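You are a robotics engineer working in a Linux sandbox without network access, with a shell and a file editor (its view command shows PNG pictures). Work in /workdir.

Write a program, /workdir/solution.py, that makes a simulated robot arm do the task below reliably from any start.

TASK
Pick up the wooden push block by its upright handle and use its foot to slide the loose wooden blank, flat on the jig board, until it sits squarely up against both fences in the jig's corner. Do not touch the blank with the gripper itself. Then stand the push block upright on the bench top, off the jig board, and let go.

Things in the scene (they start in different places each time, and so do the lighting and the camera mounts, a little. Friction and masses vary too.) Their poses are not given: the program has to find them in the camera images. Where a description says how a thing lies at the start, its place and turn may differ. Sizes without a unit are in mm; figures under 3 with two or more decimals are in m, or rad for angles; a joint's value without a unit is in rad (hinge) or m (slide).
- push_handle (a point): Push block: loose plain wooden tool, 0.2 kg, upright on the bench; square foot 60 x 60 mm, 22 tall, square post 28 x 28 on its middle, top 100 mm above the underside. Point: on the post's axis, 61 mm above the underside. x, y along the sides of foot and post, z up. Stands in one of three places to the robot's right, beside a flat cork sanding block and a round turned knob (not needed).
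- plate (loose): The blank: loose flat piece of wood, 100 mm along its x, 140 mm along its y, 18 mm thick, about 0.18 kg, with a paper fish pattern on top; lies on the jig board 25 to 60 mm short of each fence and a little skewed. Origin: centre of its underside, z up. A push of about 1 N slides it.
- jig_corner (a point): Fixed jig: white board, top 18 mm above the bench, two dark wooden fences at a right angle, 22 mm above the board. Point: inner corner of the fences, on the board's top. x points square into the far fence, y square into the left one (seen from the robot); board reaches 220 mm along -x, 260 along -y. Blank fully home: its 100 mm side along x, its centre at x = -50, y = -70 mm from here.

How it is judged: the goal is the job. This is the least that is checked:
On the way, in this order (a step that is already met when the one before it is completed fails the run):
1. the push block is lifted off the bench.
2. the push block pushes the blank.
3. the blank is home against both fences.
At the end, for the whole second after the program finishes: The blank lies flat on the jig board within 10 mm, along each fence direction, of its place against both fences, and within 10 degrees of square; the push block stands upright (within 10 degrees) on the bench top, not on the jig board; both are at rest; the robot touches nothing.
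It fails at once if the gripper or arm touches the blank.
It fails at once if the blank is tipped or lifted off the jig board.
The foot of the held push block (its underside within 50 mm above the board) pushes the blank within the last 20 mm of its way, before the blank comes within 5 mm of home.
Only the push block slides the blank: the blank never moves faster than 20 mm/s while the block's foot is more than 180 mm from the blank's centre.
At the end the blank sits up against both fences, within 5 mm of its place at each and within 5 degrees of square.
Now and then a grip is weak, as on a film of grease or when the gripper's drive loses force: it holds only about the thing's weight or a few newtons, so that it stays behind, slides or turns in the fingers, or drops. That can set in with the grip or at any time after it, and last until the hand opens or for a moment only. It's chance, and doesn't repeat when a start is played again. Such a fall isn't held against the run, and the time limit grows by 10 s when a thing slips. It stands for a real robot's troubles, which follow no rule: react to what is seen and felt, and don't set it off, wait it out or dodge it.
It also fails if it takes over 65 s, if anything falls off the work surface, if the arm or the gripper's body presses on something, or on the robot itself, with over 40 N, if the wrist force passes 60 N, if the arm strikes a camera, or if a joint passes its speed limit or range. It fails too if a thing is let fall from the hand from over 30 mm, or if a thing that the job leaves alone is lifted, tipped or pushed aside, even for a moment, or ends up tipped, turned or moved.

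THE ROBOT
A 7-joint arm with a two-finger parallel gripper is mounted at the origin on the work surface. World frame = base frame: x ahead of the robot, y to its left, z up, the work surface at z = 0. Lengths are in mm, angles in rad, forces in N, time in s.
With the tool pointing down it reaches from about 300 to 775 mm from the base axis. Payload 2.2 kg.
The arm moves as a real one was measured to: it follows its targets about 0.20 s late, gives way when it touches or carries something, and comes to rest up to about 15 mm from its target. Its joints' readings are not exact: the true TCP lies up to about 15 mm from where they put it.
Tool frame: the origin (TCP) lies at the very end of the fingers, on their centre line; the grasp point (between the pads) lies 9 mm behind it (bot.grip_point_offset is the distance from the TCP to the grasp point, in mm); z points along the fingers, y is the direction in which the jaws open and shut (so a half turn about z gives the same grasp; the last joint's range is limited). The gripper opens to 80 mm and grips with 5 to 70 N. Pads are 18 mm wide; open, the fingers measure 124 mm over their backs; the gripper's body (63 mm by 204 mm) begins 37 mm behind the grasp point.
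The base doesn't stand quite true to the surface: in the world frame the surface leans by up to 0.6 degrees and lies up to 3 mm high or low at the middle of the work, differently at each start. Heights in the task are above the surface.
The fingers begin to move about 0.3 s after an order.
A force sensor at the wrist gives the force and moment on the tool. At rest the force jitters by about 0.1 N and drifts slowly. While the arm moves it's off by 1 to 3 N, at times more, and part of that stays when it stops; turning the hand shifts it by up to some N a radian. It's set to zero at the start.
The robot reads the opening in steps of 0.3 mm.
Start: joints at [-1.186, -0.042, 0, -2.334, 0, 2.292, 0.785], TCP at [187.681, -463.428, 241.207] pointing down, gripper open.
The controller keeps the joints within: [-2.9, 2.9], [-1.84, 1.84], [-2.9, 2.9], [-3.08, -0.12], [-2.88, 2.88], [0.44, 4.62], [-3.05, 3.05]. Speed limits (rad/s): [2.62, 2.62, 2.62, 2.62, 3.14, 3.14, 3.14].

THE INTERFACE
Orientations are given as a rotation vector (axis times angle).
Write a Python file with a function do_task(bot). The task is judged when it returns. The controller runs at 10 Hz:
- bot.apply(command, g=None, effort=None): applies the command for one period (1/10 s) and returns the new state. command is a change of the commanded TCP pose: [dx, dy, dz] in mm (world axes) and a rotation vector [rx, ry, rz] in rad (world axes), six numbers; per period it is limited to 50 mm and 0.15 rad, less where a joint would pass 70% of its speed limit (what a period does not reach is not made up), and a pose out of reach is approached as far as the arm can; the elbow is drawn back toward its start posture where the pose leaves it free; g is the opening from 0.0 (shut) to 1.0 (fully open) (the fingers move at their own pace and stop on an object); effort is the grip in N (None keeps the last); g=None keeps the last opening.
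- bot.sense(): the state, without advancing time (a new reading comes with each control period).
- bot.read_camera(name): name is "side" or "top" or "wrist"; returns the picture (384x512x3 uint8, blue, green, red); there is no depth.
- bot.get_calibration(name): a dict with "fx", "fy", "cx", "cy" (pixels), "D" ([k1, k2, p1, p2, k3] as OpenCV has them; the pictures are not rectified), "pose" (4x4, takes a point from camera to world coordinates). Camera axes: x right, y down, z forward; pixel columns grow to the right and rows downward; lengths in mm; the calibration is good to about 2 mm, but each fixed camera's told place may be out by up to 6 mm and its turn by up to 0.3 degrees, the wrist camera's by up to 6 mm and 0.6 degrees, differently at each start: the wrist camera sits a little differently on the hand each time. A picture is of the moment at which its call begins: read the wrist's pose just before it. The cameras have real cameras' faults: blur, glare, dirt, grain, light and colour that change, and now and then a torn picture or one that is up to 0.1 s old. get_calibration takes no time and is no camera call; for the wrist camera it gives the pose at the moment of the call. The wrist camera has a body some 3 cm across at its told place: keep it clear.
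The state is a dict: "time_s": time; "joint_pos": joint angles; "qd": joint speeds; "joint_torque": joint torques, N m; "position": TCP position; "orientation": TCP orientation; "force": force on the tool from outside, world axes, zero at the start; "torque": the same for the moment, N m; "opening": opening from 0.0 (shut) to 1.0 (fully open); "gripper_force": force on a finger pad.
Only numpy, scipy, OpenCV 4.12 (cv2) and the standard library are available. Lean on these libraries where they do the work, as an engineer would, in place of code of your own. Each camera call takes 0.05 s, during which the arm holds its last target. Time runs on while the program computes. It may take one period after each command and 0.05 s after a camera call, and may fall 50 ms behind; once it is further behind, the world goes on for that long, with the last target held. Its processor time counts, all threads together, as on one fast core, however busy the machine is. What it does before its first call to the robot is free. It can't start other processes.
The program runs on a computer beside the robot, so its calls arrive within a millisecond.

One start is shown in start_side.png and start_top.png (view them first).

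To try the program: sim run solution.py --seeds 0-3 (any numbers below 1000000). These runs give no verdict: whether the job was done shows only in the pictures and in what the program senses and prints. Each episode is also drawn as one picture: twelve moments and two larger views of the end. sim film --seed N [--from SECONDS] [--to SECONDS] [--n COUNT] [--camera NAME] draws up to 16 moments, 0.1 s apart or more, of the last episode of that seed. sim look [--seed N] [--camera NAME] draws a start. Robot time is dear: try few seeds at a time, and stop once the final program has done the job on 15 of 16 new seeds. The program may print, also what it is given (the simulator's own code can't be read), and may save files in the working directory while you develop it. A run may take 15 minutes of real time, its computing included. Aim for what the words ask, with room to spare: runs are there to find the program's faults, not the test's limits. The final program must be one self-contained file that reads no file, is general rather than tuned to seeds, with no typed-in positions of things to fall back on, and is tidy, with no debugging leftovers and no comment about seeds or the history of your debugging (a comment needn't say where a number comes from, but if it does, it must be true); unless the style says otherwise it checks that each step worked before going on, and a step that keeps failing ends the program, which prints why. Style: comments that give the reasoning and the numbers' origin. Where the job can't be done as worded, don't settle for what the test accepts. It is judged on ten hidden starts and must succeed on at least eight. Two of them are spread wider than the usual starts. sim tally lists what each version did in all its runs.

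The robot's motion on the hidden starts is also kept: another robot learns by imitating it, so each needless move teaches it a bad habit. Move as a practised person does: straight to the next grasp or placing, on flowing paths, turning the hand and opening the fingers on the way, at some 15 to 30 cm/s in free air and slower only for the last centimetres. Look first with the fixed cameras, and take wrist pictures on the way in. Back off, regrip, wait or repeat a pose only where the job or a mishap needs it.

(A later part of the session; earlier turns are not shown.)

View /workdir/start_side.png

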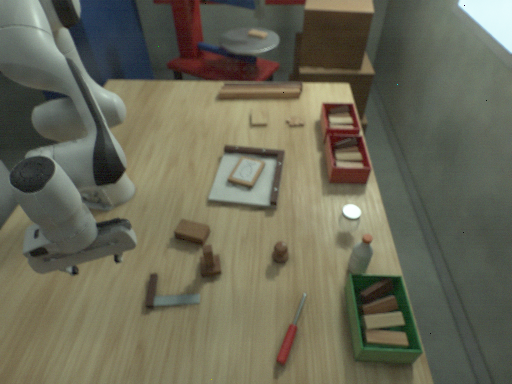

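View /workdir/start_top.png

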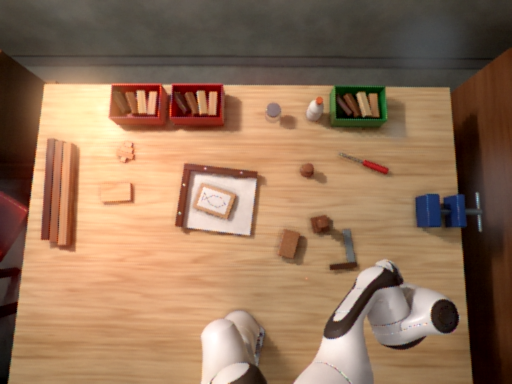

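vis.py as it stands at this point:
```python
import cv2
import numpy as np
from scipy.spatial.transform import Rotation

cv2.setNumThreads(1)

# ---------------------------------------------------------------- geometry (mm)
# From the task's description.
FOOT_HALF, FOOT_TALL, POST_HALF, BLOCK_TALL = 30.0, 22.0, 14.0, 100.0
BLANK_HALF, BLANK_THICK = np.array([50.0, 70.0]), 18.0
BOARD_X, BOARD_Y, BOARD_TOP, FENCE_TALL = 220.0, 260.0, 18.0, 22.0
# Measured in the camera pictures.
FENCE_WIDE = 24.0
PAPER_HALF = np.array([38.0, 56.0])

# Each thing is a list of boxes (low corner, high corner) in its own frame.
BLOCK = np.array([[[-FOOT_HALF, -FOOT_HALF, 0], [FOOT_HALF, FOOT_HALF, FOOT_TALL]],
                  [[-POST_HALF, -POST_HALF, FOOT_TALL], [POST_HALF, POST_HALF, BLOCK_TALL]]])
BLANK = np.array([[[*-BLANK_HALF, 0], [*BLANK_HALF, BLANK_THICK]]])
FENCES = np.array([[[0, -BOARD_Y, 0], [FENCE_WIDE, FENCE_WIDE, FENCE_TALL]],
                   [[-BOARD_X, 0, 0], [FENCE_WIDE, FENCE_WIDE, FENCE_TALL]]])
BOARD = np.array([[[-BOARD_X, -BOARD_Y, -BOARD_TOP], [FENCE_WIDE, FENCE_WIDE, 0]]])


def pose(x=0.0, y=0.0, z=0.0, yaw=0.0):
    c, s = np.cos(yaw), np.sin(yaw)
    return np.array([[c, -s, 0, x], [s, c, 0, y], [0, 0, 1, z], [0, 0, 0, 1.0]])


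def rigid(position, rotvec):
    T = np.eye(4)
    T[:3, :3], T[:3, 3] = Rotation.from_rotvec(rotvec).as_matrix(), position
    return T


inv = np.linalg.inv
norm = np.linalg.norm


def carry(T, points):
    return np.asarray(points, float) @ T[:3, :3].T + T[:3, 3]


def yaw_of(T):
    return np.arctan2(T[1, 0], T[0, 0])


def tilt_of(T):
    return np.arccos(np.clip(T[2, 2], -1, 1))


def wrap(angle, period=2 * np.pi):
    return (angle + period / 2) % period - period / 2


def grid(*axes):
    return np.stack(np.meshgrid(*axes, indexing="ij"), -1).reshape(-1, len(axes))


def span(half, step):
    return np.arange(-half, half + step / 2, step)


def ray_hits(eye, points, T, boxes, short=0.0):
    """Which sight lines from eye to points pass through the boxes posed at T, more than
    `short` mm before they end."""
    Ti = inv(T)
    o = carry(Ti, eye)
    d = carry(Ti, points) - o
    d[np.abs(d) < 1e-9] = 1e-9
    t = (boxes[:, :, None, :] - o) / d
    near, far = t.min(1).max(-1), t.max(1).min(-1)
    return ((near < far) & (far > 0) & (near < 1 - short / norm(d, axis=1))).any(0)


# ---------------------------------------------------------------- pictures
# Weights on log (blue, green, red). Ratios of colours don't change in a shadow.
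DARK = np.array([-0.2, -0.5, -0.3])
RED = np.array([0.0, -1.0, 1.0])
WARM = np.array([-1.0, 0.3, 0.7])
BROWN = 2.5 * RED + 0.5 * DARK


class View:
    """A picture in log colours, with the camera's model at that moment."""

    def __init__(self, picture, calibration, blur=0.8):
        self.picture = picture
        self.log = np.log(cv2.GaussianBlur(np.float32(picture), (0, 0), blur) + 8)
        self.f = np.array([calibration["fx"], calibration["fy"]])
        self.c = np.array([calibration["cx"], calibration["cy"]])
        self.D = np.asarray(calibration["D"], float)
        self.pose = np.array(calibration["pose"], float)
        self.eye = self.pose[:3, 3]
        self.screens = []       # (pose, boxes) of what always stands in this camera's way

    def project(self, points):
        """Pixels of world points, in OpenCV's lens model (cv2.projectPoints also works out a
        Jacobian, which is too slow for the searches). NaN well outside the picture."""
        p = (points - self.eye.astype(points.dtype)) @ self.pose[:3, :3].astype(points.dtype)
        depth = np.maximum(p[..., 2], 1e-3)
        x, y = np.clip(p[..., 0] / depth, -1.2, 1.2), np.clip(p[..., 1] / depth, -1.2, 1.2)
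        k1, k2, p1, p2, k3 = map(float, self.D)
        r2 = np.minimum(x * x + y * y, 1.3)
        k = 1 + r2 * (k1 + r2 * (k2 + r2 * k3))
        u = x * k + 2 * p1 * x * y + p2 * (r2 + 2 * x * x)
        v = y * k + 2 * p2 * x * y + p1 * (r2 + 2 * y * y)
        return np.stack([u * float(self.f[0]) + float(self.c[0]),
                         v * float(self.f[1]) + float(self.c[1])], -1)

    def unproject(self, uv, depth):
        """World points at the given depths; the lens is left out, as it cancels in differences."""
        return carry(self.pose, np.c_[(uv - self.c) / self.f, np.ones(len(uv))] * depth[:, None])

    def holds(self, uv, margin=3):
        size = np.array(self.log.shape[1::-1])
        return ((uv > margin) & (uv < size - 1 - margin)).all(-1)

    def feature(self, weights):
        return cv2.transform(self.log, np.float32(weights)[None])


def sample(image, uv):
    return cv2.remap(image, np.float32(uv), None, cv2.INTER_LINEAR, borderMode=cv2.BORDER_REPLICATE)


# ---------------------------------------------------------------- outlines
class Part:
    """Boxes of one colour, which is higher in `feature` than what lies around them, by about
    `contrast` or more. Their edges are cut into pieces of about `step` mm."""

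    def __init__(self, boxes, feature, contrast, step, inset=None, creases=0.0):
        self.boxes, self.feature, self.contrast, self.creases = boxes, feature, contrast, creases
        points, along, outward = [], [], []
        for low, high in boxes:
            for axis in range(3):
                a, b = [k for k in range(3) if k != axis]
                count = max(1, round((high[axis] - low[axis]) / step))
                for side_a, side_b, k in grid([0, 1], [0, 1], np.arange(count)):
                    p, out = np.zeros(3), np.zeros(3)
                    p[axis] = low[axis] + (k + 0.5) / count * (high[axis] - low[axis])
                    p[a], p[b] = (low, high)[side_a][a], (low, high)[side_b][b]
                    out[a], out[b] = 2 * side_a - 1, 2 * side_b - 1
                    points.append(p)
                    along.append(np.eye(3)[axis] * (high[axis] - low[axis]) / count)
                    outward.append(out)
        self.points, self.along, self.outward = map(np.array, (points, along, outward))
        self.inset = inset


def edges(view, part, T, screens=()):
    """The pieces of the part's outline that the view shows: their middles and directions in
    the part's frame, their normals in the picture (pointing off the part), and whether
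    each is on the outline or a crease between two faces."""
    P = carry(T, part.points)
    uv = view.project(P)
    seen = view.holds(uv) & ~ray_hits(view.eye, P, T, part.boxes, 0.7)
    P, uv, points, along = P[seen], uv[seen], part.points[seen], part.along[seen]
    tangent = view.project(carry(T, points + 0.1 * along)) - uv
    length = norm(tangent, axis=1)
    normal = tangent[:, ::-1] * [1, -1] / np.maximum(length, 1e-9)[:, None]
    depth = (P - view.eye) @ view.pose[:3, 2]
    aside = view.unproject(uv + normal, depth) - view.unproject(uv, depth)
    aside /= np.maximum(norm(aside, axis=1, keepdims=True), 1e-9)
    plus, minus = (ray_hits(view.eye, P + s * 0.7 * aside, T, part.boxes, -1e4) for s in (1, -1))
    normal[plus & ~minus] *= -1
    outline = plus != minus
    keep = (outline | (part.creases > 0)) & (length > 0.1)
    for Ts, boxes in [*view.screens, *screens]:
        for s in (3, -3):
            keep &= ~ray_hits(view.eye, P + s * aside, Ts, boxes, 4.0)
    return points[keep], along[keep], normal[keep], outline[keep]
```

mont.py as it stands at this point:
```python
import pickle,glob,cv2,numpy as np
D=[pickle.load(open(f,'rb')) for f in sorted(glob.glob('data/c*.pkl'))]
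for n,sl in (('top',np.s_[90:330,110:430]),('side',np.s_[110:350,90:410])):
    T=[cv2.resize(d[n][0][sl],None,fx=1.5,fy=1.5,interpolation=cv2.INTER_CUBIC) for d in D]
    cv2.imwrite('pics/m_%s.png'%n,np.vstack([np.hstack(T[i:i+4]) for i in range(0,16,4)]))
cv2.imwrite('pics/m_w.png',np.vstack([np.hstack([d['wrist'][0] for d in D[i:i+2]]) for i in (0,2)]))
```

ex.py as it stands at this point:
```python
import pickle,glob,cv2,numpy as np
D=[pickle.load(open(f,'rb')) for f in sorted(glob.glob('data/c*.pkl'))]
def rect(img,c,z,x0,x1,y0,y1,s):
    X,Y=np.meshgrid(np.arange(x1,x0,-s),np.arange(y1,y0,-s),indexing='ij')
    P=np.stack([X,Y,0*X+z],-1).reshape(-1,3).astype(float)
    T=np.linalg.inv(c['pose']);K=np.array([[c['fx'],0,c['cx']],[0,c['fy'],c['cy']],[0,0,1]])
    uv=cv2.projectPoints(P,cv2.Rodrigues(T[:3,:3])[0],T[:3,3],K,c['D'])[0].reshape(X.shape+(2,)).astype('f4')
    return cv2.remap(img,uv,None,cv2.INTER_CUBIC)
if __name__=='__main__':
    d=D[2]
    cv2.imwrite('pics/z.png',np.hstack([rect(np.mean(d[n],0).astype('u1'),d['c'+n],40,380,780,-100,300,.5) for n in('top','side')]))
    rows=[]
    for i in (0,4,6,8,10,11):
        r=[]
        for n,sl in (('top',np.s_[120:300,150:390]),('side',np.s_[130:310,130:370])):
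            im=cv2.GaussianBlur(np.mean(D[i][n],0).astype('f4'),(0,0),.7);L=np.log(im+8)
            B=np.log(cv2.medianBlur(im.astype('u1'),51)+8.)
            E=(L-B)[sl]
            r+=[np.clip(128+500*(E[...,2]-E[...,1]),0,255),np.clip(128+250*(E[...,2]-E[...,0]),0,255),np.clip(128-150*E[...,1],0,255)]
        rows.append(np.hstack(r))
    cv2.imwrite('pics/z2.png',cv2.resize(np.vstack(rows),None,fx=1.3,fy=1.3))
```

```bash
cd /workdir; python3 - <<'E'
s=open('vis.py').read()
s=s[:s.index('# ---------------------------------------------------------------- pictures')]
s=s.replace("from scipy.spatial","from scipy.ndimage import gaussian_filter1d, maximum_filter\nfrom scipy.spatial")
s=s.replace('''BOARD = np.array([[[-BOARD_X, -BOARD_Y, -BOARD_TOP], [FENCE_WIDE, FENCE_WIDE, 0]]])''','''BOARD = np.array([[[-BOARD_X, -BOARD_Y, -0.1], [FENCE_WIDE, FENCE_WIDE, 0]]])
PAPER = np.array([[[*-PAPER_HALF, BLANK_THICK], [*PAPER_HALF, BLANK_THICK + 0.1]]])''')
s+='''# ---------------------------------------------------------------- pictures
# Features are weights on log (blue, green, red). RED and WARM are ratios of colours, which a
# shadow leaves alone.
DARK = np.array([-0.3, -0.5, -0.2])
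RED = np.array([0.0, -1.0, 1.0])
WARM = np.array([-1.0, 0.3, 0.7])
BROWN = 2.0 * RED + 0.6 * DARK
WHITE = -0.6 * (DARK + 1.5 * WARM)


class View:
    """A picture together with the camera's model at that moment."""

    def __init__(self, picture, calibration):
        self.image = np.float32(picture) + 8        # the offset tames the grain in dark places
        self.f = float(calibration["fx"]), float(calibration["fy"])
        self.c = float(calibration["cx"]), float(calibration["cy"])
        self.D = [float(k) for k in calibration["D"]]
        self.pose = np.array(calibration["pose"], float)
        self.screens = []                           # (pose, boxes) of things in the way

    @property
    def eye(self):
        return self.pose[:3, 3]

    def project(self, points):
        """Pixels of world points in OpenCV's lens model (cv2.projectPoints also works out a
        Jacobian, which makes it too slow for the searches)."""
        p = (points - self.eye.astype(points.dtype)) @ self.pose[:3, :3].astype(points.dtype)
        depth = np.maximum(p[..., 2], 1e-3)
        x, y = np.clip(p[..., 0] / depth, -1.1, 1.1), np.clip(p[..., 1] / depth, -1.1, 1.1)
        k1, k2, p1, p2, k3 = self.D
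        r2 = x * x + y * y
        k = 1 + r2 * (k1 + r2 * (k2 + r2 * k3))
        u = x * k + 2 * p1 * x * y + p2 * (r2 + 2 * x * x)
        v = y * k + 2 * p2 * x * y + p1 * (r2 + 2 * y * y)
        return np.stack([u * self.f[0] + self.c[0], v * self.f[1] + self.c[1]], -1)

    def holds(self, uv, margin=4):
        return ((uv > margin) & (uv < np.array(self.image.shape[1::-1]) - 1 - margin)).all(-1)

    def relief(self, weights):
        """A feature, less its median over a patch wider than any of the things: what stands
        out from the bench, however it is lit."""
        feature = cv2.transform(np.log(cv2.GaussianBlur(self.image, (0, 0), 1.0)),
                                np.float32(weights)[None])
        small = cv2.resize(feature, None, fx=0.25, fy=0.25, interpolation=cv2.INTER_AREA)
        middle = np.median(small)
        coded = cv2.medianBlur(np.uint8(np.clip((small - middle) * 80 + 128, 0, 255)), 31)
        return feature - cv2.resize(np.float32((coded - 128.0) / 80 + middle), feature.shape[::-1])


def sample(image, uv):
    return cv2.remap(image, np.float32(uv), None, cv2.INTER_LINEAR, borderMode=cv2.BORDER_REPLICATE)


def probe(view, image, points, places, yaw):
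    """The image's values [place, point] at a thing's points, for each (x, y) it might be at."""
    shifts = np.float32(np.c_[places, np.zeros(len(places))])
    return sample(image, view.project(np.float32(carry(pose(yaw=yaw), points)) + shifts[:, None]))


# ---------------------------------------------------------------- fitting outlines
class Part:
    """Boxes of one colour, higher in `feature` than their surroundings. A step of `contrast`
    per pixel counts as a clear edge. The boxes' edges are cut into pieces of about `step` mm.
    `creases` is the weight of edges between two visible faces; `behind` are boxes of the same
    thing that can hide this part."""

    def __init__(self, boxes, feature, contrast, step, creases=0.0, behind=None):
        self.boxes, self.feature, self.contrast = boxes, np.float32(feature), contrast
        self.creases, self.behind = creases, behind
        points, along = [], []
        for box in boxes:
            size = box[1] - box[0]
            flat = size[2] < 1
            for axis in range(2 if flat else 3):
                count = max(1, round(size[axis] / step))
                shares = [[0, 1], [0, 1], [1] if flat else [0, 1]]
                shares[axis] = (np.arange(count) + 0.5) / count
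                points.append(box[0] + grid(*shares) * size)
                along.append(np.tile(np.eye(3)[axis] * size / count, (len(points[-1]), 1)))
        self.points, self.along = np.vstack(points), np.vstack(along)


BLOCK_PARTS = [Part(BLOCK, BROWN, 0.06, 12, creases=0.4)]
JIG_PARTS = [Part(FENCES, DARK, 0.10, 20), Part(BOARD, WHITE, 0.06, 20, behind=FENCES)]
BLANK_PARTS = [Part(BLANK, WARM, 0.03, 14), Part(PAPER, -WARM, 0.03, 14)]


def edge_profiles(view, part, T, reach, screens):
    """For each piece of the part's edges that the view shows: how strong an edge the picture has
    at each pixel across it (out to `reach` mm), how many pixels it moves across per unit of each
    pose change (x, y, z and turns about them, in world axes about T's origin), and its weight."""
    P, along = carry(T, part.points), part.along @ T[:3, :3].T
    uv = view.project(P)
    tangent = view.project(P + 0.5 * along) - view.project(P - 0.5 * along)
    length = norm(tangent, axis=1)
    seen = view.holds(uv) & (length > 1.5) & ~ray_hits(view.eye, P, T, part.boxes, 0.7)
    P, uv, tangent, length = P[seen], uv[seen], tangent[seen], length[seen]
    normal = tangent[:, ::-1] * [1, -1] / length[:, None]
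    aside = normal @ view.pose[:3, :2].T
    plus, minus = (ray_hits(view.eye, P + s * aside, T, part.boxes, -1e4) for s in (0.7, -0.7))
    normal[plus & ~minus] *= -1                     # on the outline, normals point off the part
    outline = plus != minus
    keep = outline | (part.creases > 0)
    own = [] if part.behind is None else [(T, part.behind)]
    for Ts, boxes in [*view.screens, *screens, *own]:
        for s in (2.5, -2.5):
            keep &= ~ray_hits(view.eye, P + s * aside, Ts, boxes, -2.0)
    if not keep.any():
        return None
    P, uv, tangent, normal, outline = P[keep], uv[keep], tangent[keep], normal[keep], outline[keep]

    shift = np.stack([((view.project(P + e) - uv) * normal).sum(1) for e in np.eye(3)], 1)
    jacobian = np.c_[shift, np.cross(P - T[:3, 3], shift)]
    half = int(np.clip(reach * np.median(norm(shift, axis=1)), 3, 70)) + 3
    strip = (uv[:, None, None] + span(half, 1)[:, None, None] * normal[:, None, None]
             + np.linspace(-0.4, 0.4, 5)[:, None] * tangent[:, None, None])
    colour = sample(view.image, strip.reshape(len(uv), -1, 2)).reshape(len(uv), -1, 5, 3).mean(2)
    # Slope over a wider mean: as blind to the light as a slope of logs, but a blurred edge
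    # isn't drawn toward its dark side.
    slope = gaussian_filter1d(colour, 0.9, 1, order=1) / gaussian_filter1d(colour, 3.0, 1)
    strength = np.where(outline[:, None], -slope @ part.feature, np.abs(slope @ DARK))
    return strength / part.contrast, jacobian, np.where(outline, 1.0, part.creases)


class Fit:
    """A fitted pose, the share of the visible edges that agree with it, and how many do."""

    def __init__(self, T, quality=0.0, support=0.0, information=None):
        self.T, self.quality, self.support = T, quality, support
        self.information = np.zeros((6, 6)) if information is None else information


def moved(T, change):
    out = rigid(T[:3, 3] + change[:3], change[3:])
    out[:3, :3] = out[:3, :3] @ T[:3, :3]
    return out


def difference(T, T0):
    """The change that `moved` needs to take T0 to T."""
    return np.r_[T[:3, 3] - T0[:3, 3], Rotation.from_matrix(T[:3, :3] @ T0[:3, :3].T).as_rotvec()]


def fit(views, parts, T0, sigma, tries=None, reach=5.0, screens=()):
    """Fit a thing's pose to its edges in the views. `sigma` is how well each of the six parts
    of T0 is known (0: exactly). `tries` are pose changes to search among first."""
    weight = 1 / np.maximum(np.asarray(sigma, float), 1e-6) ** 2

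    def profiles(T, mm):
        found = [edge_profiles(v, p, T, mm, screens) for v in views for p in parts]
        return [f for f in found if f is not None]

    T = T0
    if tries is not None:
        score = -0.1 * tries ** 2 @ weight
        for strength, jacobian, w in profiles(T, reach):
            half = strength.shape[1] // 2
            table = np.pad(np.tanh(np.maximum(strength, 0) / 2) * w[:, None], ((0, 0), (1, 1)))
            at = np.clip(np.int32(np.float32(tries) @ np.float32(jacobian.T) + (half + 1.5)),
                         0, 2 * half + 2)
            score += table[np.arange(len(w)), at].sum(1)
        T = moved(T, tries[np.argmax(score)])

    result = Fit(T)
    for gates in ((3.0, 2.0), (1.5, 1.0)):         # mm, but no less than most of a pixel
        found = profiles(T, 6.0)
        if not found:
            return Fit(T)
        change, so_far = np.zeros(6), difference(T, T0)
        for gate in gates:
            H, g, agree, total = np.zeros((6, 6)), np.zeros(6), 0.0, 0.0
            for strength, jacobian, w in found:
                rows, half = np.arange(len(w)), strength.shape[1] // 2
                width = np.maximum(gate * norm(jacobian[:, :3], axis=1), 0.3 + 0.5 * gate)
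                expected = jacobian @ change
                near = np.exp(-0.5 * ((span(half - 1, 1) - expected[:, None]) / width[:, None]) ** 2)
                left, mid, right = strength[:, :-2], strength[:, 1:-1], strength[:, 2:]
                merit = np.where((mid >= left) & (mid > right), np.tanh(np.maximum(mid, 0)), 0) * near
                k = merit.argmax(1)
                a, b, c = left[rows, k], mid[rows, k], right[rows, k]
                offset = k + 1 - half + np.clip(0.5 * (c - a) / np.maximum(2 * b - a - c, 1e-6), -1, 1)
                trust = w * merit[rows, k]
                H += jacobian.T @ (jacobian * trust[:, None])
                g += jacobian.T @ (trust * offset)
                agree, total = agree + trust.sum(), total + w.sum()
            change = np.linalg.solve(H + np.diag(weight), g - weight * so_far)
        T = moved(T, change)
        result = Fit(T, agree / total, agree, H)
    return result


def flat_tries(half, step, turn, turn_step):
    """Pose changes on the level: shifts and turns about the vertical."""
    return grid(span(half, step), span(half, step), [0], [0], [0], span(turn, turn_step))


# ---------------------------------------------------------------- finding things
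def reachable(step, margin=0.0):
    """A grid of places ahead of the robot, and which of them the hand can get to."""
    xs, ys = np.arange(200, 800 + margin, step), np.arange(-600, 600, step)
    places = grid(xs, ys)
    return places, np.abs(norm(places, axis=1) - 537) < 238 + margin, (len(xs), len(ys))


def peaks(score, places, shape, count, size):
    table = score.reshape(shape)
    tops = np.flatnonzero((table == maximum_filter(table, size)) & np.isfinite(table))
    return tops[np.argsort(-score[tops])[:count]]


def find_jig(views):
    """The jig as each fixed camera sees it: a dark L around a white board."""
    places, ok, shape = reachable(14, 100)
    mid = FENCE_WIDE / 2
    fence = np.r_[grid([mid], np.linspace(-240, 0, 5), [40]), grid(np.linspace(-200, -50, 4), [mid], [40])]
    outside = fence + np.where(fence[:, :1] == mid, [40, 0, 0], [0, 40, 0])
    board = np.r_[grid([-195], [-60, -140, -230], [18]), grid([-50, -120], [-235], [18])]
    yaws = span(0.72, 0.12)
    score = np.zeros((len(yaws), ok.sum()))
    for view in views:
        dark, cool = np.tanh(view.relief(DARK) / 0.6), np.tanh(view.relief(-WARM) / 0.2)
        for row, yaw in zip(score, yaws):
            row += (probe(view, dark, fence, places[ok], yaw).mean(1)
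                    - np.abs(probe(view, dark, outside[::2], places[ok], yaw)).mean(1) / 2
                    + probe(view, cool, board, places[ok], yaw).mean(1) / 2)
    k, i = np.unravel_index(score.argmax(), score.shape)
    rough = pose(*places[ok][i], BOARD_TOP, yaws[k])
    return [fit([v], JIG_PARTS, rough, [30, 30, 0, 0, 0, 0.2], flat_tries(24, 3, 0.12, 0.02), 45)
            for v in views]


def find_blank(views, jig, screens=()):
    """The blank anywhere between its home and 100 mm out from each fence, turned up to 0.5."""
    best = Fit(jig)
    for yaw in (-0.33, 0, 0.33):
        guess = jig @ pose(*(-BLANK_HALF - 45), 0, yaw)
        found = fit(views, BLANK_PARTS, guess, [60, 60, 0, 0, 0, 0.4], flat_tries(54, 3, 0.16, 0.04),
                    85, [(jig, FENCES), *screens])
        best = max(best, found, key=lambda f: f.quality)
    return best


def find_blocks(views, jig, count=5):
    """The likeliest poses of the upright push block, best first. It is the one brown thing with
    a wide foot and a thin, tall post; its outline tells it from the knob and the cork block."""
    places, ok, shape = reachable(7)
    inside = np.r_[grid([-17, 17], [-17, 17], [15]), grid([0], [0], [35, 55, 75, 90])]
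    score = np.full(len(places), -np.inf)
    score[ok] = 0
    for view in views:
        sight = (np.mean(places[ok], 0) - view.eye[:2])
        brown = view.relief(BROWN)
        values = probe(view, np.tanh(brown / 0.4), inside, places[ok], 0)
        ring = 58 * np.c_[np.cos(span(2.75, np.pi / 4)), np.sin(span(2.75, np.pi / 4)), np.zeros(8)]
        around = probe(view, np.tanh(np.abs(brown) / 0.4), ring + [0, 0, 10], places[ok], 0)
        score[ok] += (values.mean(1) + values.min(1)) / 2 - 0.7 * around.mean(1)
    found = []
    for i in peaks(score, places, shape, count, 5):
        fits = [fit(views, BLOCK_PARTS, pose(*places[i], 0, yaw), [20, 20, 0, 0, 0, 0.5],
                    flat_tries(12, 2, 0.24, 0.08), 20) for yaw in (-0.52, 0, 0.52)]
        found.append(max(fits, key=lambda f: f.quality))
    return sorted(found, key=lambda f: -f.quality)
'''
open('vis.py','w').write(s)
E
cat > dbg.py <<'E'
import cv2,numpy as np
def draw(V,view,items,k=3,crop=None):
    im=np.clip(view.image-8,0,255).astype('u1');im=cv2.resize(im,None,fx=k,fy=k,interpolation=cv2.INTER_CUBIC)
    for T,parts in items:
        for p in parts:
            P=V.carry(T,p.points);A=p.along@T[:3,:3].T
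            ok=~V.ray_hits(view.eye,P,T,p.boxes,.7)
            for a,b in zip(view.project(P-.3*A)[ok],view.project(P+.3*A)[ok]):
                cv2.line(im,tuple(np.int32(((a+.5)*k-.5)*16).tolist()),tuple(np.int32(((b+.5)*k-.5)*16).tolist()),(0,255,0),1,cv2.LINE_AA,4)
    if crop: im=im[crop[0]*k:crop[1]*k,crop[2]*k:crop[3]*k]
    return im
def sheet(T,n,f):
    T=T+[0*T[0]]*(-len(T)%n);cv2.imwrite(f,np.vstack([np.hstack(T[i:i+n]) for i in range(0,len(T),n)]))
E
cat > t1.py <<'E'
import pickle,glob,time,vis as V
from vis import *
from dbg import *
np.set_printoptions(precision=1,suppress=True,linewidth=150)
D=[pickle.load(open(f,'rb')) for f in sorted(glob.glob('data/c*.pkl'))]
xy=lambda T:np.r_[T[:2,3],np.degrees(yaw_of(T))]
A=[];B=[]
for i,d in enumerate(D):
    vs=[View(d[n][0],d['c'+n]) for n in('top','side')]
    t=time.process_time();J=find_jig(vs);t1=time.process_time()
    jig=moved(J[0].T,difference(J[1].T,J[0].T)/2)
    for v,j in zip(vs,J): v.pose[:3,3]+=jig[:3,3]-j.T[:3,3]
    b=find_blank(vs,jig);t2=time.process_time()
    k=find_blocks(vs,jig);t3=time.process_time()
    print(i,xy(J[0].T),xy(J[1].T)-xy(J[0].T),'%.2f %.2f'%(J[0].quality,J[1].quality),'blank',xy(inv(jig)@b.T)+[50,70,0],'%.2f'%b.quality,'blk',xy(k[0].T),['%.2f'%f.quality for f in k[:3]],'%.2f %.2f %.2f'%(t1-t,t2-t1,t3-t2))
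    it=[(jig,JIG_PARTS),(b.T,BLANK_PARTS),(k[0].T,BLOCK_PARTS)]
    A.append(draw(V,vs[0],it,2,(130,290,140,390)));B.append(draw(V,vs[1],it,2,(120,340,150,350)))
sheet(A,4,'pics/z.png');sheet(B,4,'pics/z2.png')
E
OMP_NUM_THREADS=1 python3 t1.py
```

```text
0 [631.5 214.8 -14.2] [-7.8 -0.2  0.1] 0.73 0.65 blank [-32.8 -26.6   6.9] 0.75 blk [ 536.4 -136.9  -24.4] ['0.59', '0.31', '0.29'] 0.12 0.07 0.14
1 [670.3 200.1  12.8] [  7.3 -17.5  -0.2] 0.80 0.70 blank [-48.  -45.3  -2.4] 0.87 blk [ 563.1 -346.5   -1.6] ['0.63', '0.37', '0.33'] 0.13 0.08 0.13
2 [643.2 239.3   2.6] [ 3.1 -5.7 -0.5] 0.91 0.47 blank [-57.4 -43.2  -9.6] 0.81 blk [ 477.1 -315.5    3.4] ['0.66', '0.31', '0.29'] 0.12 0.08 0.14
3 [608.7  91.1 -11.7] [-0.9  0.7  0. ] 0.95 0.67 blank [-39.9 -32.6 -12.2] 0.83 blk [ 503.3 -366.9  -26.4] ['0.61', '0.33', '0.27'] 0.12 0.10 0.13
4 [670.9 124.6 -12.3] [ 0.1  1.  -0. ] 0.94 0.55 blank [-39.5 -45.3  -9.3] 0.81 blk [ 510.1 -434.3   -2.1] ['0.70', '0.36', '0.35'] 0.13 0.08 0.14
5 [615.2 278.6  -6.5] [-3.9  2.3  0.4] 0.82 0.73 blank [-57.8 -45.2 -13. ] 0.71 blk [ 459.7 -303.4  -17.1] ['0.54', '0.29', '0.28'] 0.13 0.08 0.14
6 [637.9 280.1  -3.5] [ 5.2  5.  -0.1] 0.69 0.61 blank [-25.8 -35.5  -4.8] 0.80 blk [ 438.2 -286.9   27.5] ['0.62', '0.36', '0.35'] 0.14 0.08 0.16
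7 [605.7 182.9  -7.7] [-3.4  2.5  0. ] 0.96 0.57 blank [-50.  -28.4   9.4] 0.79 blk [ 413.4 -374.   -24.6] ['0.60', '0.34', '0.31'] 0.13 0.08 0.15
8 [670.6  92.5 -10.2] [-2.9 11.1 -0.1] 0.95 0.56 blank [-42.7 -54.5   9.6] 0.85 blk [ 493.3 -303.1  -21.7] ['0.67', '0.25', '0.23'] 0.13 0.08 0.14
9 [583.5 215.2   8.2] [-1.9 -7.9 -0.1] 0.98 0.73 blank [-29.6 -44.9  -3.3] 0.68 blk [ 485.7 -171.5  -10.3] ['0.53', '0.31', '0.27'] 0.13 0.07 0.13
10 [621.4 120.6   7.7] [-11.9   0.1   0.4] 0.89 0.69 blank [-34.5 -24.9  11.8] 0.71 blk [ 466.7 -331.6  -39.2] ['0.62', '0.32', '0.28'] 0.13 0.08 0.14
11 [582.4 165.7 -13.2] [ 8.9 -0.8 -0.4] 0.75 0.66 blank [-57.2 -21.2  -9.6] 0.36 blk [ 495.1 -218.    -1.2] ['0.73', '0.34', '0.32'] 0.13 0.08 0.14
12 [688.1 215.7  -6.8] [-9.  -3.3 -0.2] 0.87 0.73 blank [-57.7 -24.9 -13.8] 0.77 blk [ 628.5 -295.4   16.3] ['0.64', '0.33', '0.31'] 0.14 0.09 0.14
13 [627.1 168.7  -9.2] [-10.8  -0.5   0.5] 0.87 0.68 blank [-47.1 -50.6 -11. ] 0.80 blk [ 414.8 -337.5   -1. ] ['0.55', '0.32', '0.29'] 0.13 0.09 0.14
14 [654.5 189.6  10.6] [  0.5 -14.5  -0.3] 0.78 0.69 blank [-36.3 -40.3   6.7] 0.73 blk [ 400.3 -190.3  -33.5] ['0.58', '0.31', '0.29'] 0.13 0.08 0.14
15 [654.2 228.4 -13. ] [-1.3 -5.4  0.2] 0.91 0.76 blank [-39.8 -54.2  -4.5] 0.79 blk [ 442.5 -449.7   11.9] ['0.76', '0.33', '0.30'] 0.14 0.08 0.15
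```

View /workdir/pics/z.png

View /workdir/pics/z2.png

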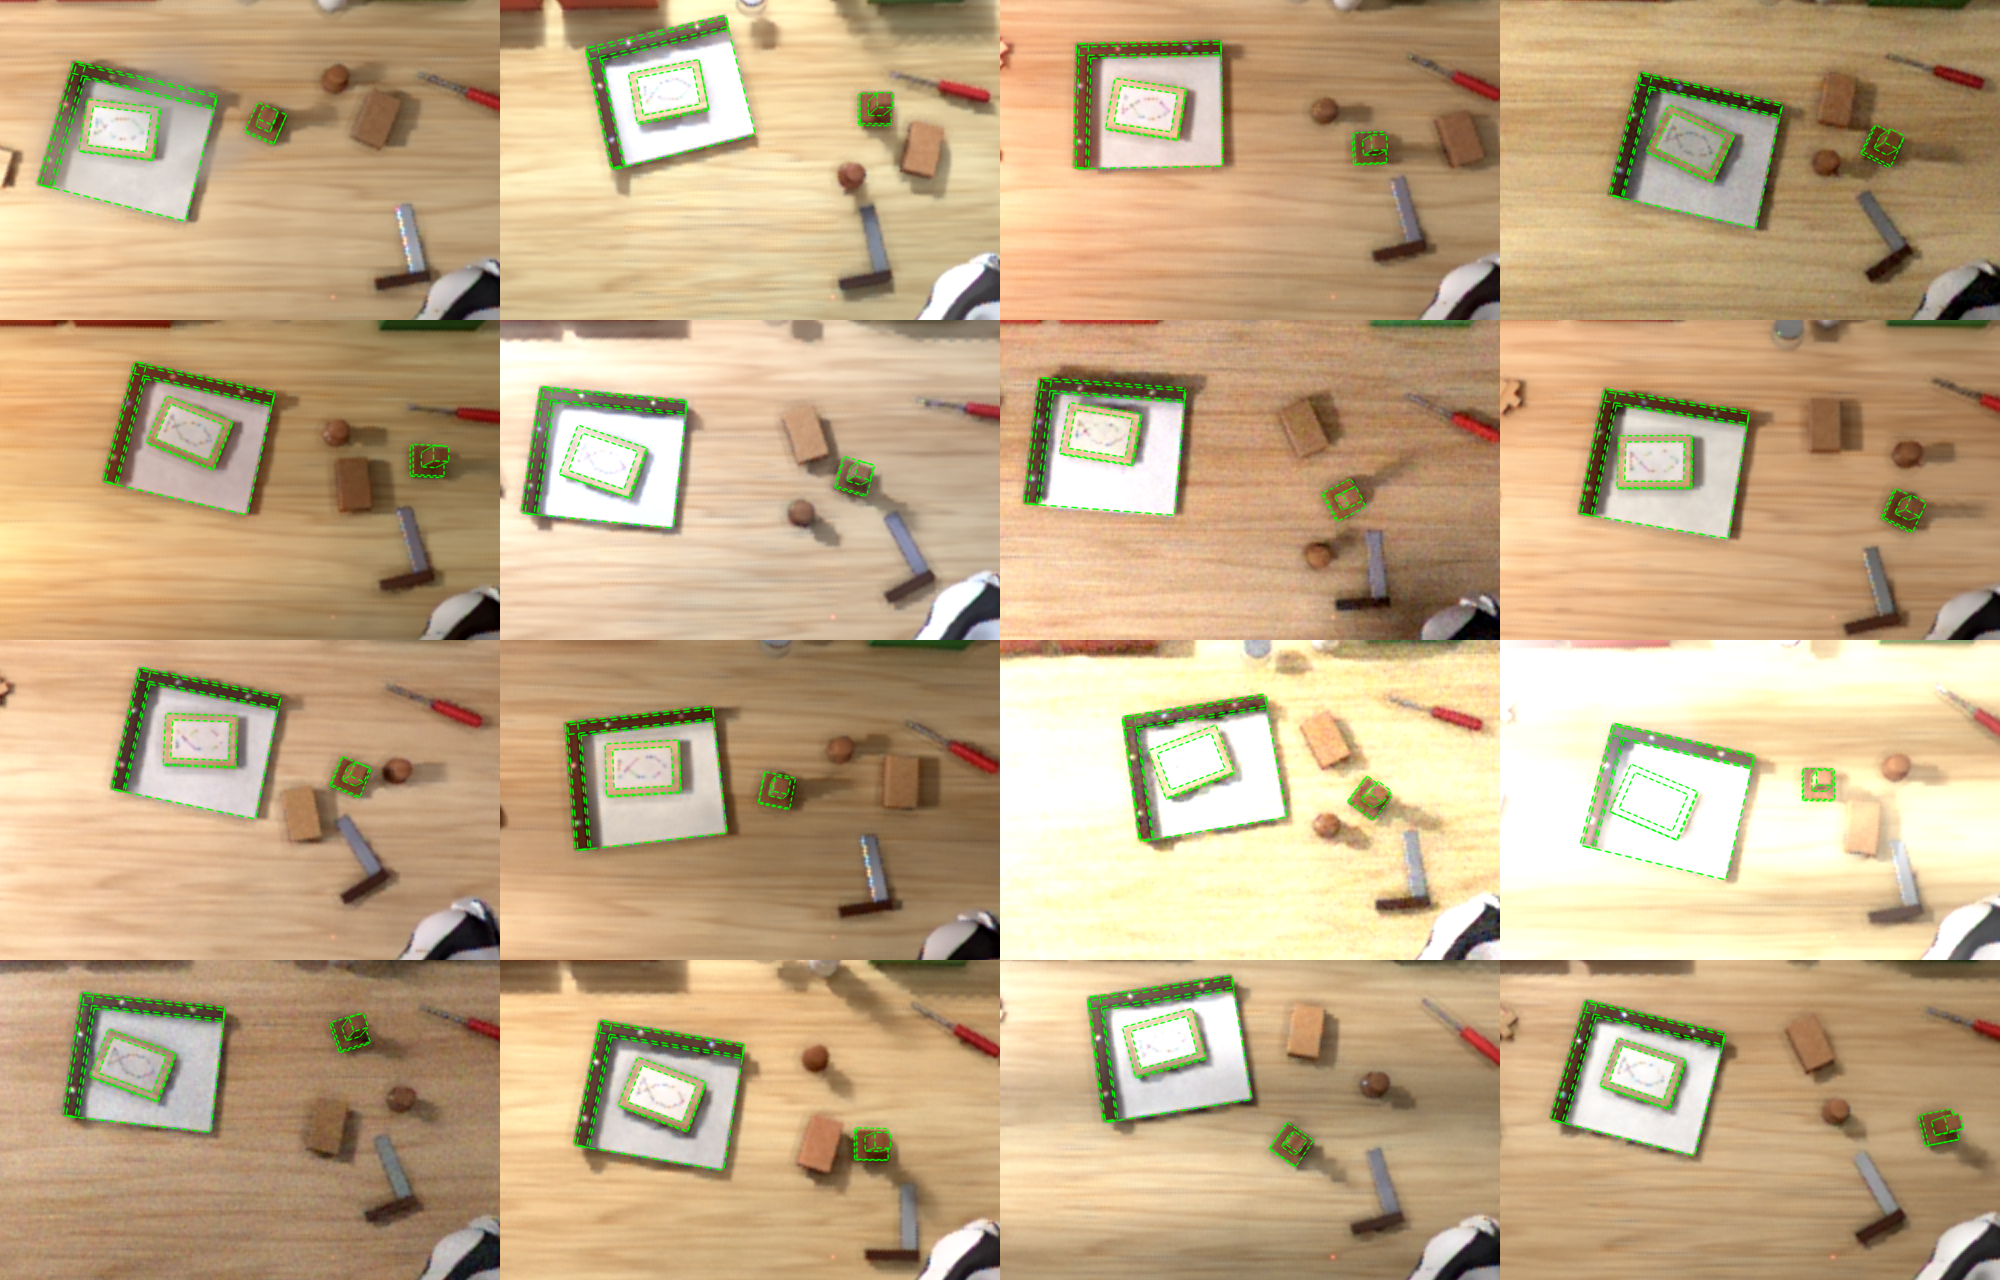

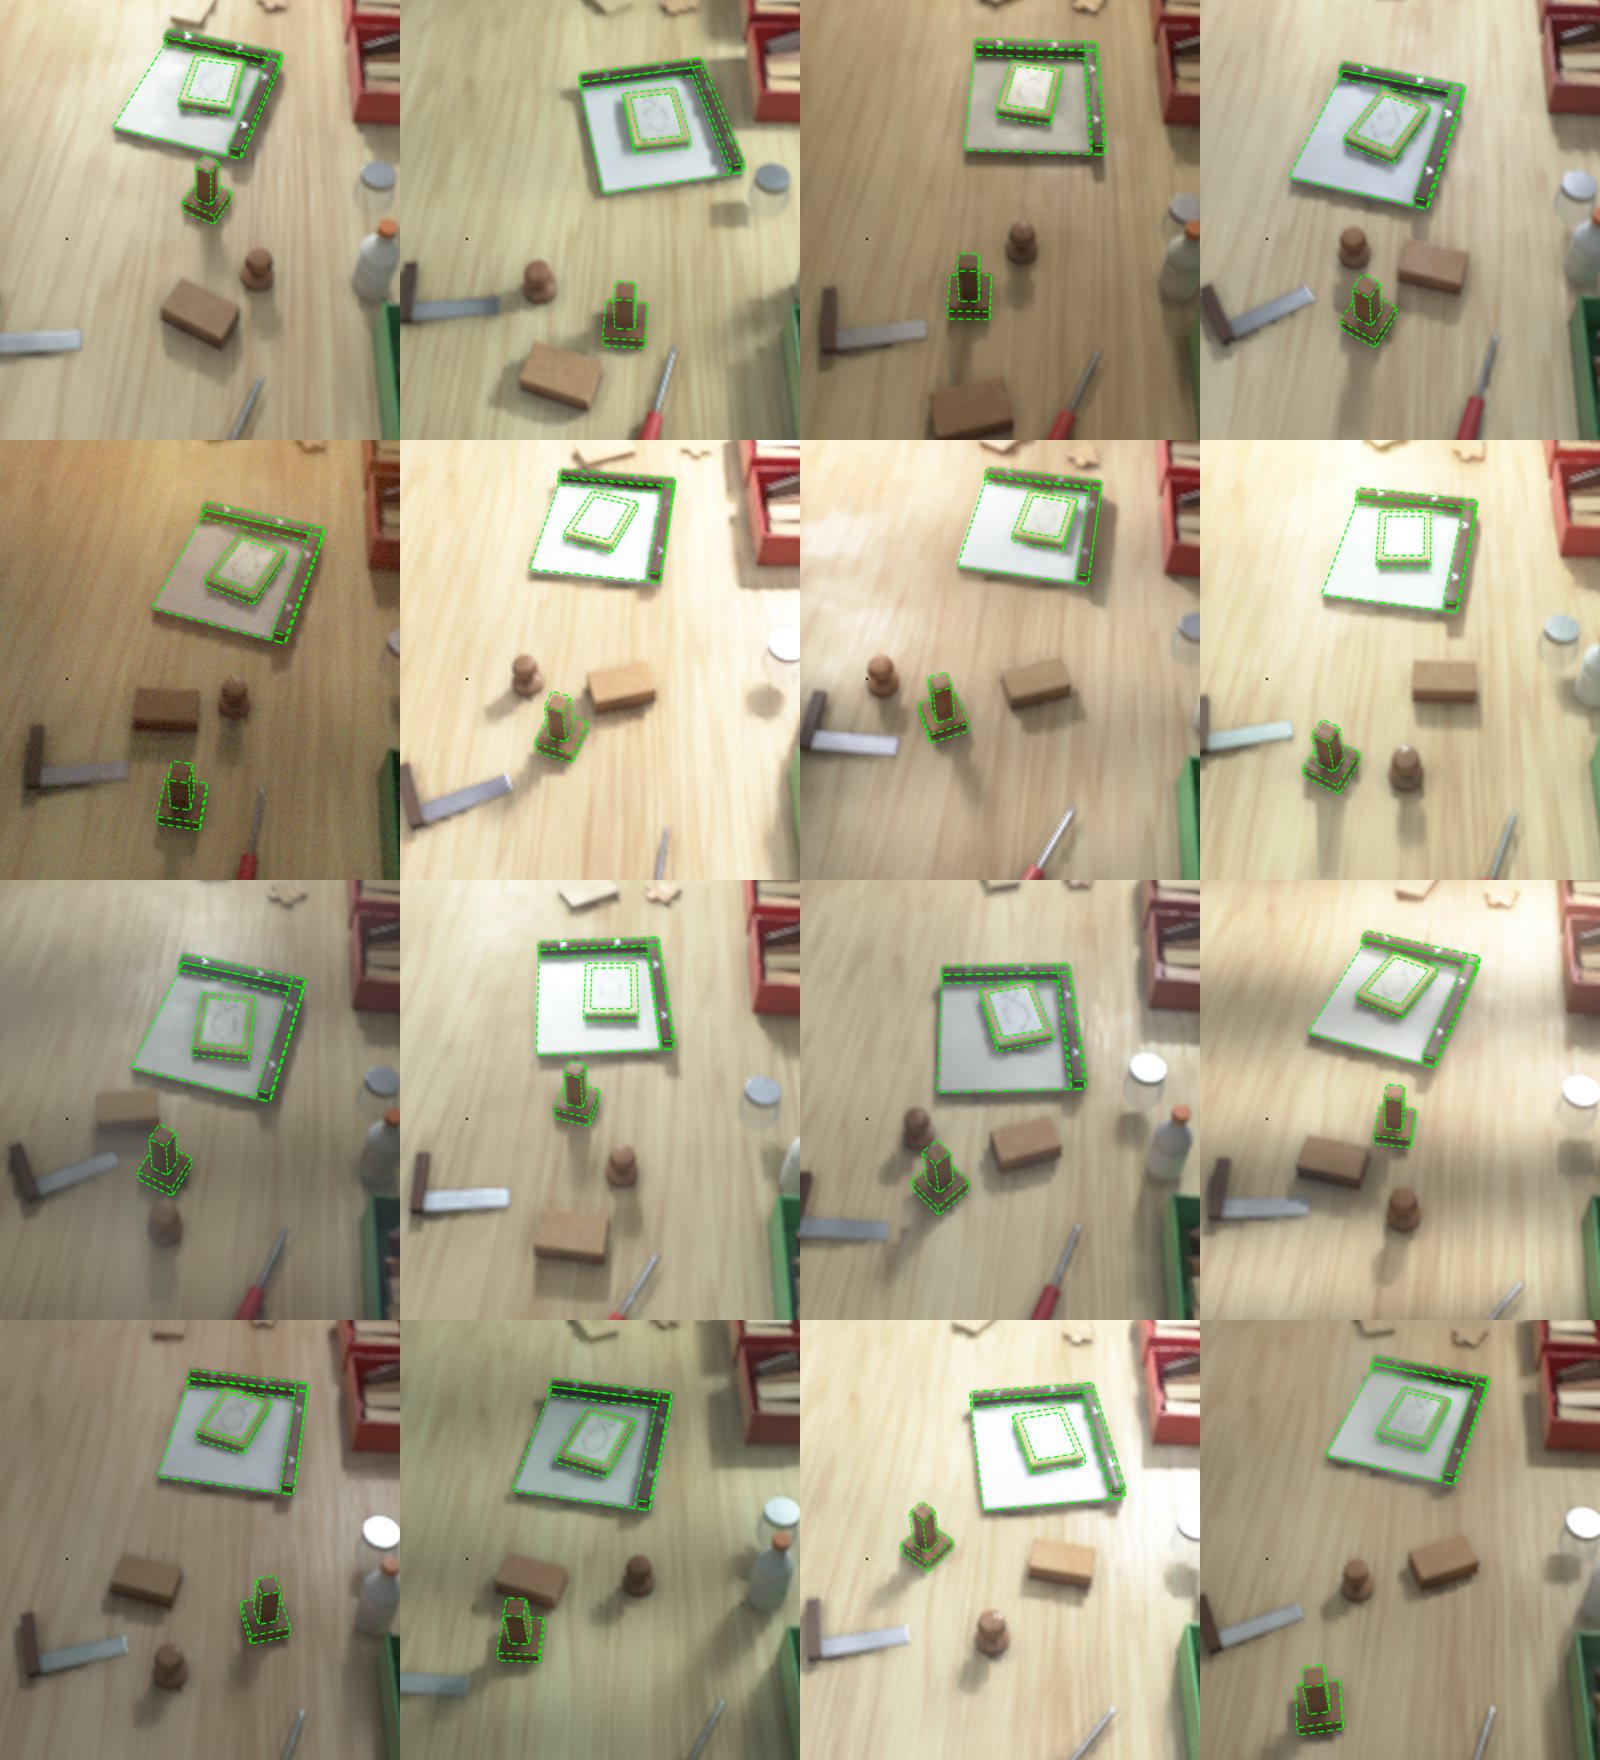

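```bash
cd /workdir; mkdir -p logs; cat > rec.py <<'E'
# development wrapper: records everything the program is given
_task = do_task
def do_task(bot):
    import pickle, time, traceback
    log = dict(steps=[], pics=[], notes=NOTES)
    class B:
        grip_point_offset = bot.grip_point_offset
        def apply(s, c, g=None, effort=None):
            st = bot.apply(c, g, effort); log['steps'].append((np.array(c), g, st)); return st
        def sense(s): return bot.sense()
        def get_calibration(s, n): return bot.get_calibration(n)
        def read_camera(s, n):
            st = bot.sense(); c = bot.get_calibration(n); p = bot.read_camera(n)
            log['pics'].append((n, st, c, p)); return p
    log['s0'] = bot.sense()
    try: _task(B())
    except Exception: print(traceback.format_exc())
    finally:
        name = '%d' % (time.time_ns() // 1000 % 10**10)
        pickle.dump(log, open('/workdir/logs/%s.pkl' % name, 'wb')); print('LOG', name)
E
cat > e1.py <<'E'
NOTES=[]
def hand(p,yaw): return pose(*p,yaw)@np.diag([1.,-1,-1,1])
def do_task(bot):
    def view(n):
        c=bot.get_calibration(n); return View(bot.read_camera(n),c)
    vs=[view('top'),view('side')]
    J=find_jig(vs);jig=moved(J[0].T,difference(J[1].T,J[0].T)/2)
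    for v,j in zip(vs,J): v.pose[:3,3]+=jig[:3,3]-j.T[:3,3]
    b=inv(jig)@find_blank(vs,jig).T;k=find_blocks(vs,jig)[0].T
    NOTES.extend([jig,b,k])
    s=bot.sense();S=dict(cmd=rigid(s['position'],s['orientation']))
    def now():
        s=bot.sense();return rigid(s['position'],s['orientation'])
    def go(T,t,g=None,wait=6,pic=True,e=None):
        d=difference(T,S['cmd']);n=int(t*10);f=lambda u:u*u*(3-2*u)
        for i in range(n): bot.apply(d*(f((i+1)/n)-f(i/n)),g,e)
        S['cmd']=T
        for i in range(wait): bot.apply(np.zeros(6),g,e)
        print('%.1f'%bot.sense()['time_s'],np.round(difference(now(),T)*[1,1,1,57,57,57],1),np.round(bot.sense()['force'],1),bot.sense()['opening'],bot.sense()['gripper_force'])
        if pic: return view('wrist')
    def fix(T,t=.4): return go(moved(S['cmd'],difference(T,now())),t)
    yaw=wrap(yaw_of(k)+.4,np.pi/2)-.4
    v=go(hand([*k[:2,3],150],yaw),1.8,.75)
    f=fit([v],BLOCK_PARTS,k,[20,20,10,.02,.02,.2],grid(span(20,2),span(20,2),span(8,4),[0],[0],span(.08,.04)),30)
    print(f.quality,difference(f.T,k));k=f.T
    yaw=wrap(yaw_of(k)+.4,np.pi/2)-.4
    T=hand(k[:3,3]+[0,0,115],yaw);fix(T,.6)
    T=hand(k[:3,3]+[0,0,68],yaw);fix(T,.8);fix(T)
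    go(S['cmd'],.1,0,10,e=60)
    z=now()[2,3]
    go(moved(S['cmd'],np.array([0,0,90,0,0,0.])),.8)
    J=lambda x,y,h:hand(carry(jig,[x,y,0])*[1,1,0]+[0,0,z+18+h],yaw_of(jig))
    go(J(-150,-200,70),1.4)
    x=b[0,3]-50-30-25
    go(J(x,b[1,3],50),1.)
    fix(J(x,b[1,3],15),.6)
    F=bot.sense()['force'][2]
    for i in range(60):
        s=bot.apply([0,0,-.7,0,0,0]);S['cmd'][2,3]-=.7
        if s['force'][2]-F>8:break
    go(S['cmd'],.1)
    fix(J(x,b[1,3],8));fix(J(x,b[1,3],8))
    F=bot.sense()['force']
    for i in range(70):
        d=jig[:3,0]*2;s=bot.apply([*d,0,0,0]);S['cmd'][:3,3]+=d
        if i%10==0:view('wrist')
        if (s['force']-F)@jig[:3,0]>7:break
    go(S['cmd'],.1);view('side');view('top')
    go(J(-155,b[1,3],12),.6);go(J(-155,-255,12),.8);go(J(-50,-255,12),.8);fix(J(-50,-255,8))
    F=bot.sense()['force']
    for i in range(70):
        d=jig[:3,1]*2;s=bot.apply([*d,0,0,0]);S['cmd'][:3,3]+=d
        if i%10==0:view('wrist')
        if (s['force']-F)@jig[:3,1]>7:break
    go(S['cmd'],.1);view('side');view('top')
    go(J(-50,-200,12),.6);go(J(-70,-150,120),1);view('side');view('top')
E
cat vis.py e1.py rec.py > run.py; sim run run.py --seeds 2
```

```text
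seed 2: ran (47.52 s, 0.32 s of it while the program computed)
  peaks (forces smoothed over 0.04 s; joint_speed as a share of its limit): {'wrist_N': 26.79, 'joint_speed': 0.29}
  printed:
    2.8 [-2.6  3.8 -0.9  0.1 -0.4 -0.9] [ 0.1 -0.1  0.1] 0.7489565217391305 0.0
    0.4056020441996334 [-1.56981591e+01 -9.36041645e+00 -1.30789328e+01  1.04541566e-02
      1.48049231e-02 -6.86816427e-03]
    4.1 [-3.8  3.8 -1.7  0.2  0.9 -0.5] [ 0.4 -0.2  0.1] 0.7489565217391305 0.0
    5.5 [-4.2  2.9 -0.6 -0.   1.1 -0.2] [-0.2 -0.1  0.4] 0.7489565217391305 0.0
    6.6 [-4.   2.8  0.4 -0.   1.  -0.2] [-0.   0.   0.1] 0.7489565217391305 0.0
    7.7 [-3.7  3.1  0.3 -0.   1.  -0.2] [-0.8  0.9  2.2] 0.34311801242236023 59.92043852806091
    9.2 [ 2.4 -2.9 -6.5 -0.9  0.3 -0.3] [ 0.3 -0.1 -2.2] 0.34311801242236023 59.89835500717163
    11.2 [ 1.9 -3.1 -7.6 -0.1  1.6  1.1] [ 0.1  0.1 -1.9] 0.3468074534161491 21.782518923282623
    12.9 [ 2.3 -2.4 -8.2 -0.3  1.6  1.2] [-0.2 -0.1 -1.7] 0.3468074534161491 21.7825984954834
    14.1 [-1.7 -2.  -2.3 -0.   1.2  0.8] [ 0.3 -0.  -2.2] 0.3468074534161491 21.782717406749725
    19.5 [-0.  -1.8  8.8 -0.1  0.1  0.9] [-1.6  0.4  6.8] 0.3468074534161491 21.782459914684296
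    20.5 [-2.4 -1.3  0.8  0.1 -0.7  0.5] [-0.3  0.2  0.2] 0.3468074534161491 21.782562732696533
    21.6 [-3.  -1.1 -5.4  0.2 -0.2  0.2] [-0.1  0.1 -1.8] 0.3468074534161491 21.78235352039337
    29.7 [-27.6   6.3   1.   -0.2   2.5   0. ] [-12.5   1.8   6.2] 0.34311801242236023 59.96340751647949
    31.0 [ 3.  -2.5 -7.2 -0.1  1.3  0.8] [ 0.3 -0.1 -1.1] 0.34311801242236023 59.923569560050964
    32.5 [ 2.2 -2.  -8.  -0.4  1.5  0. ] [-0.4 -0.1 -2. ] 0.34311801242236023 59.92260038852692
    33.9 [-4.2 -0.2 -4.  -1.  -0.2  0.9] [-0.2 -0.3 -1.8] 0.34311801242236023 59.92267191410065
    35.0 [-4.6 -0.4 -3.2 -1.1 -0.2  1. ] [-0.4 -0.  -2.2] 0.34311801242236023 59.922709465026855
    43.1 [-14.  -59.1  -1.7  -1.8   0.3   0.8] [ -6.2 -26.3   0.7] 0.34311801242236023 60.75910806655884
    44.4 [ 1.  -2.3 -3.5 -0.8  0.8 -0.2] [-0.2  0.1 -2.1] 0.34311801242236023 59.86141741275787
    46.1 [ 5.7 -3.7 -8.4 -0.6  0.2  1.2] [ 0.1 -0.  -2. ] 0.34311801242236023 59.86150503158569
    LOG 3271840745
seed 2 drawn, picture: /workdir/pics/film_19_2.png
1 run
```

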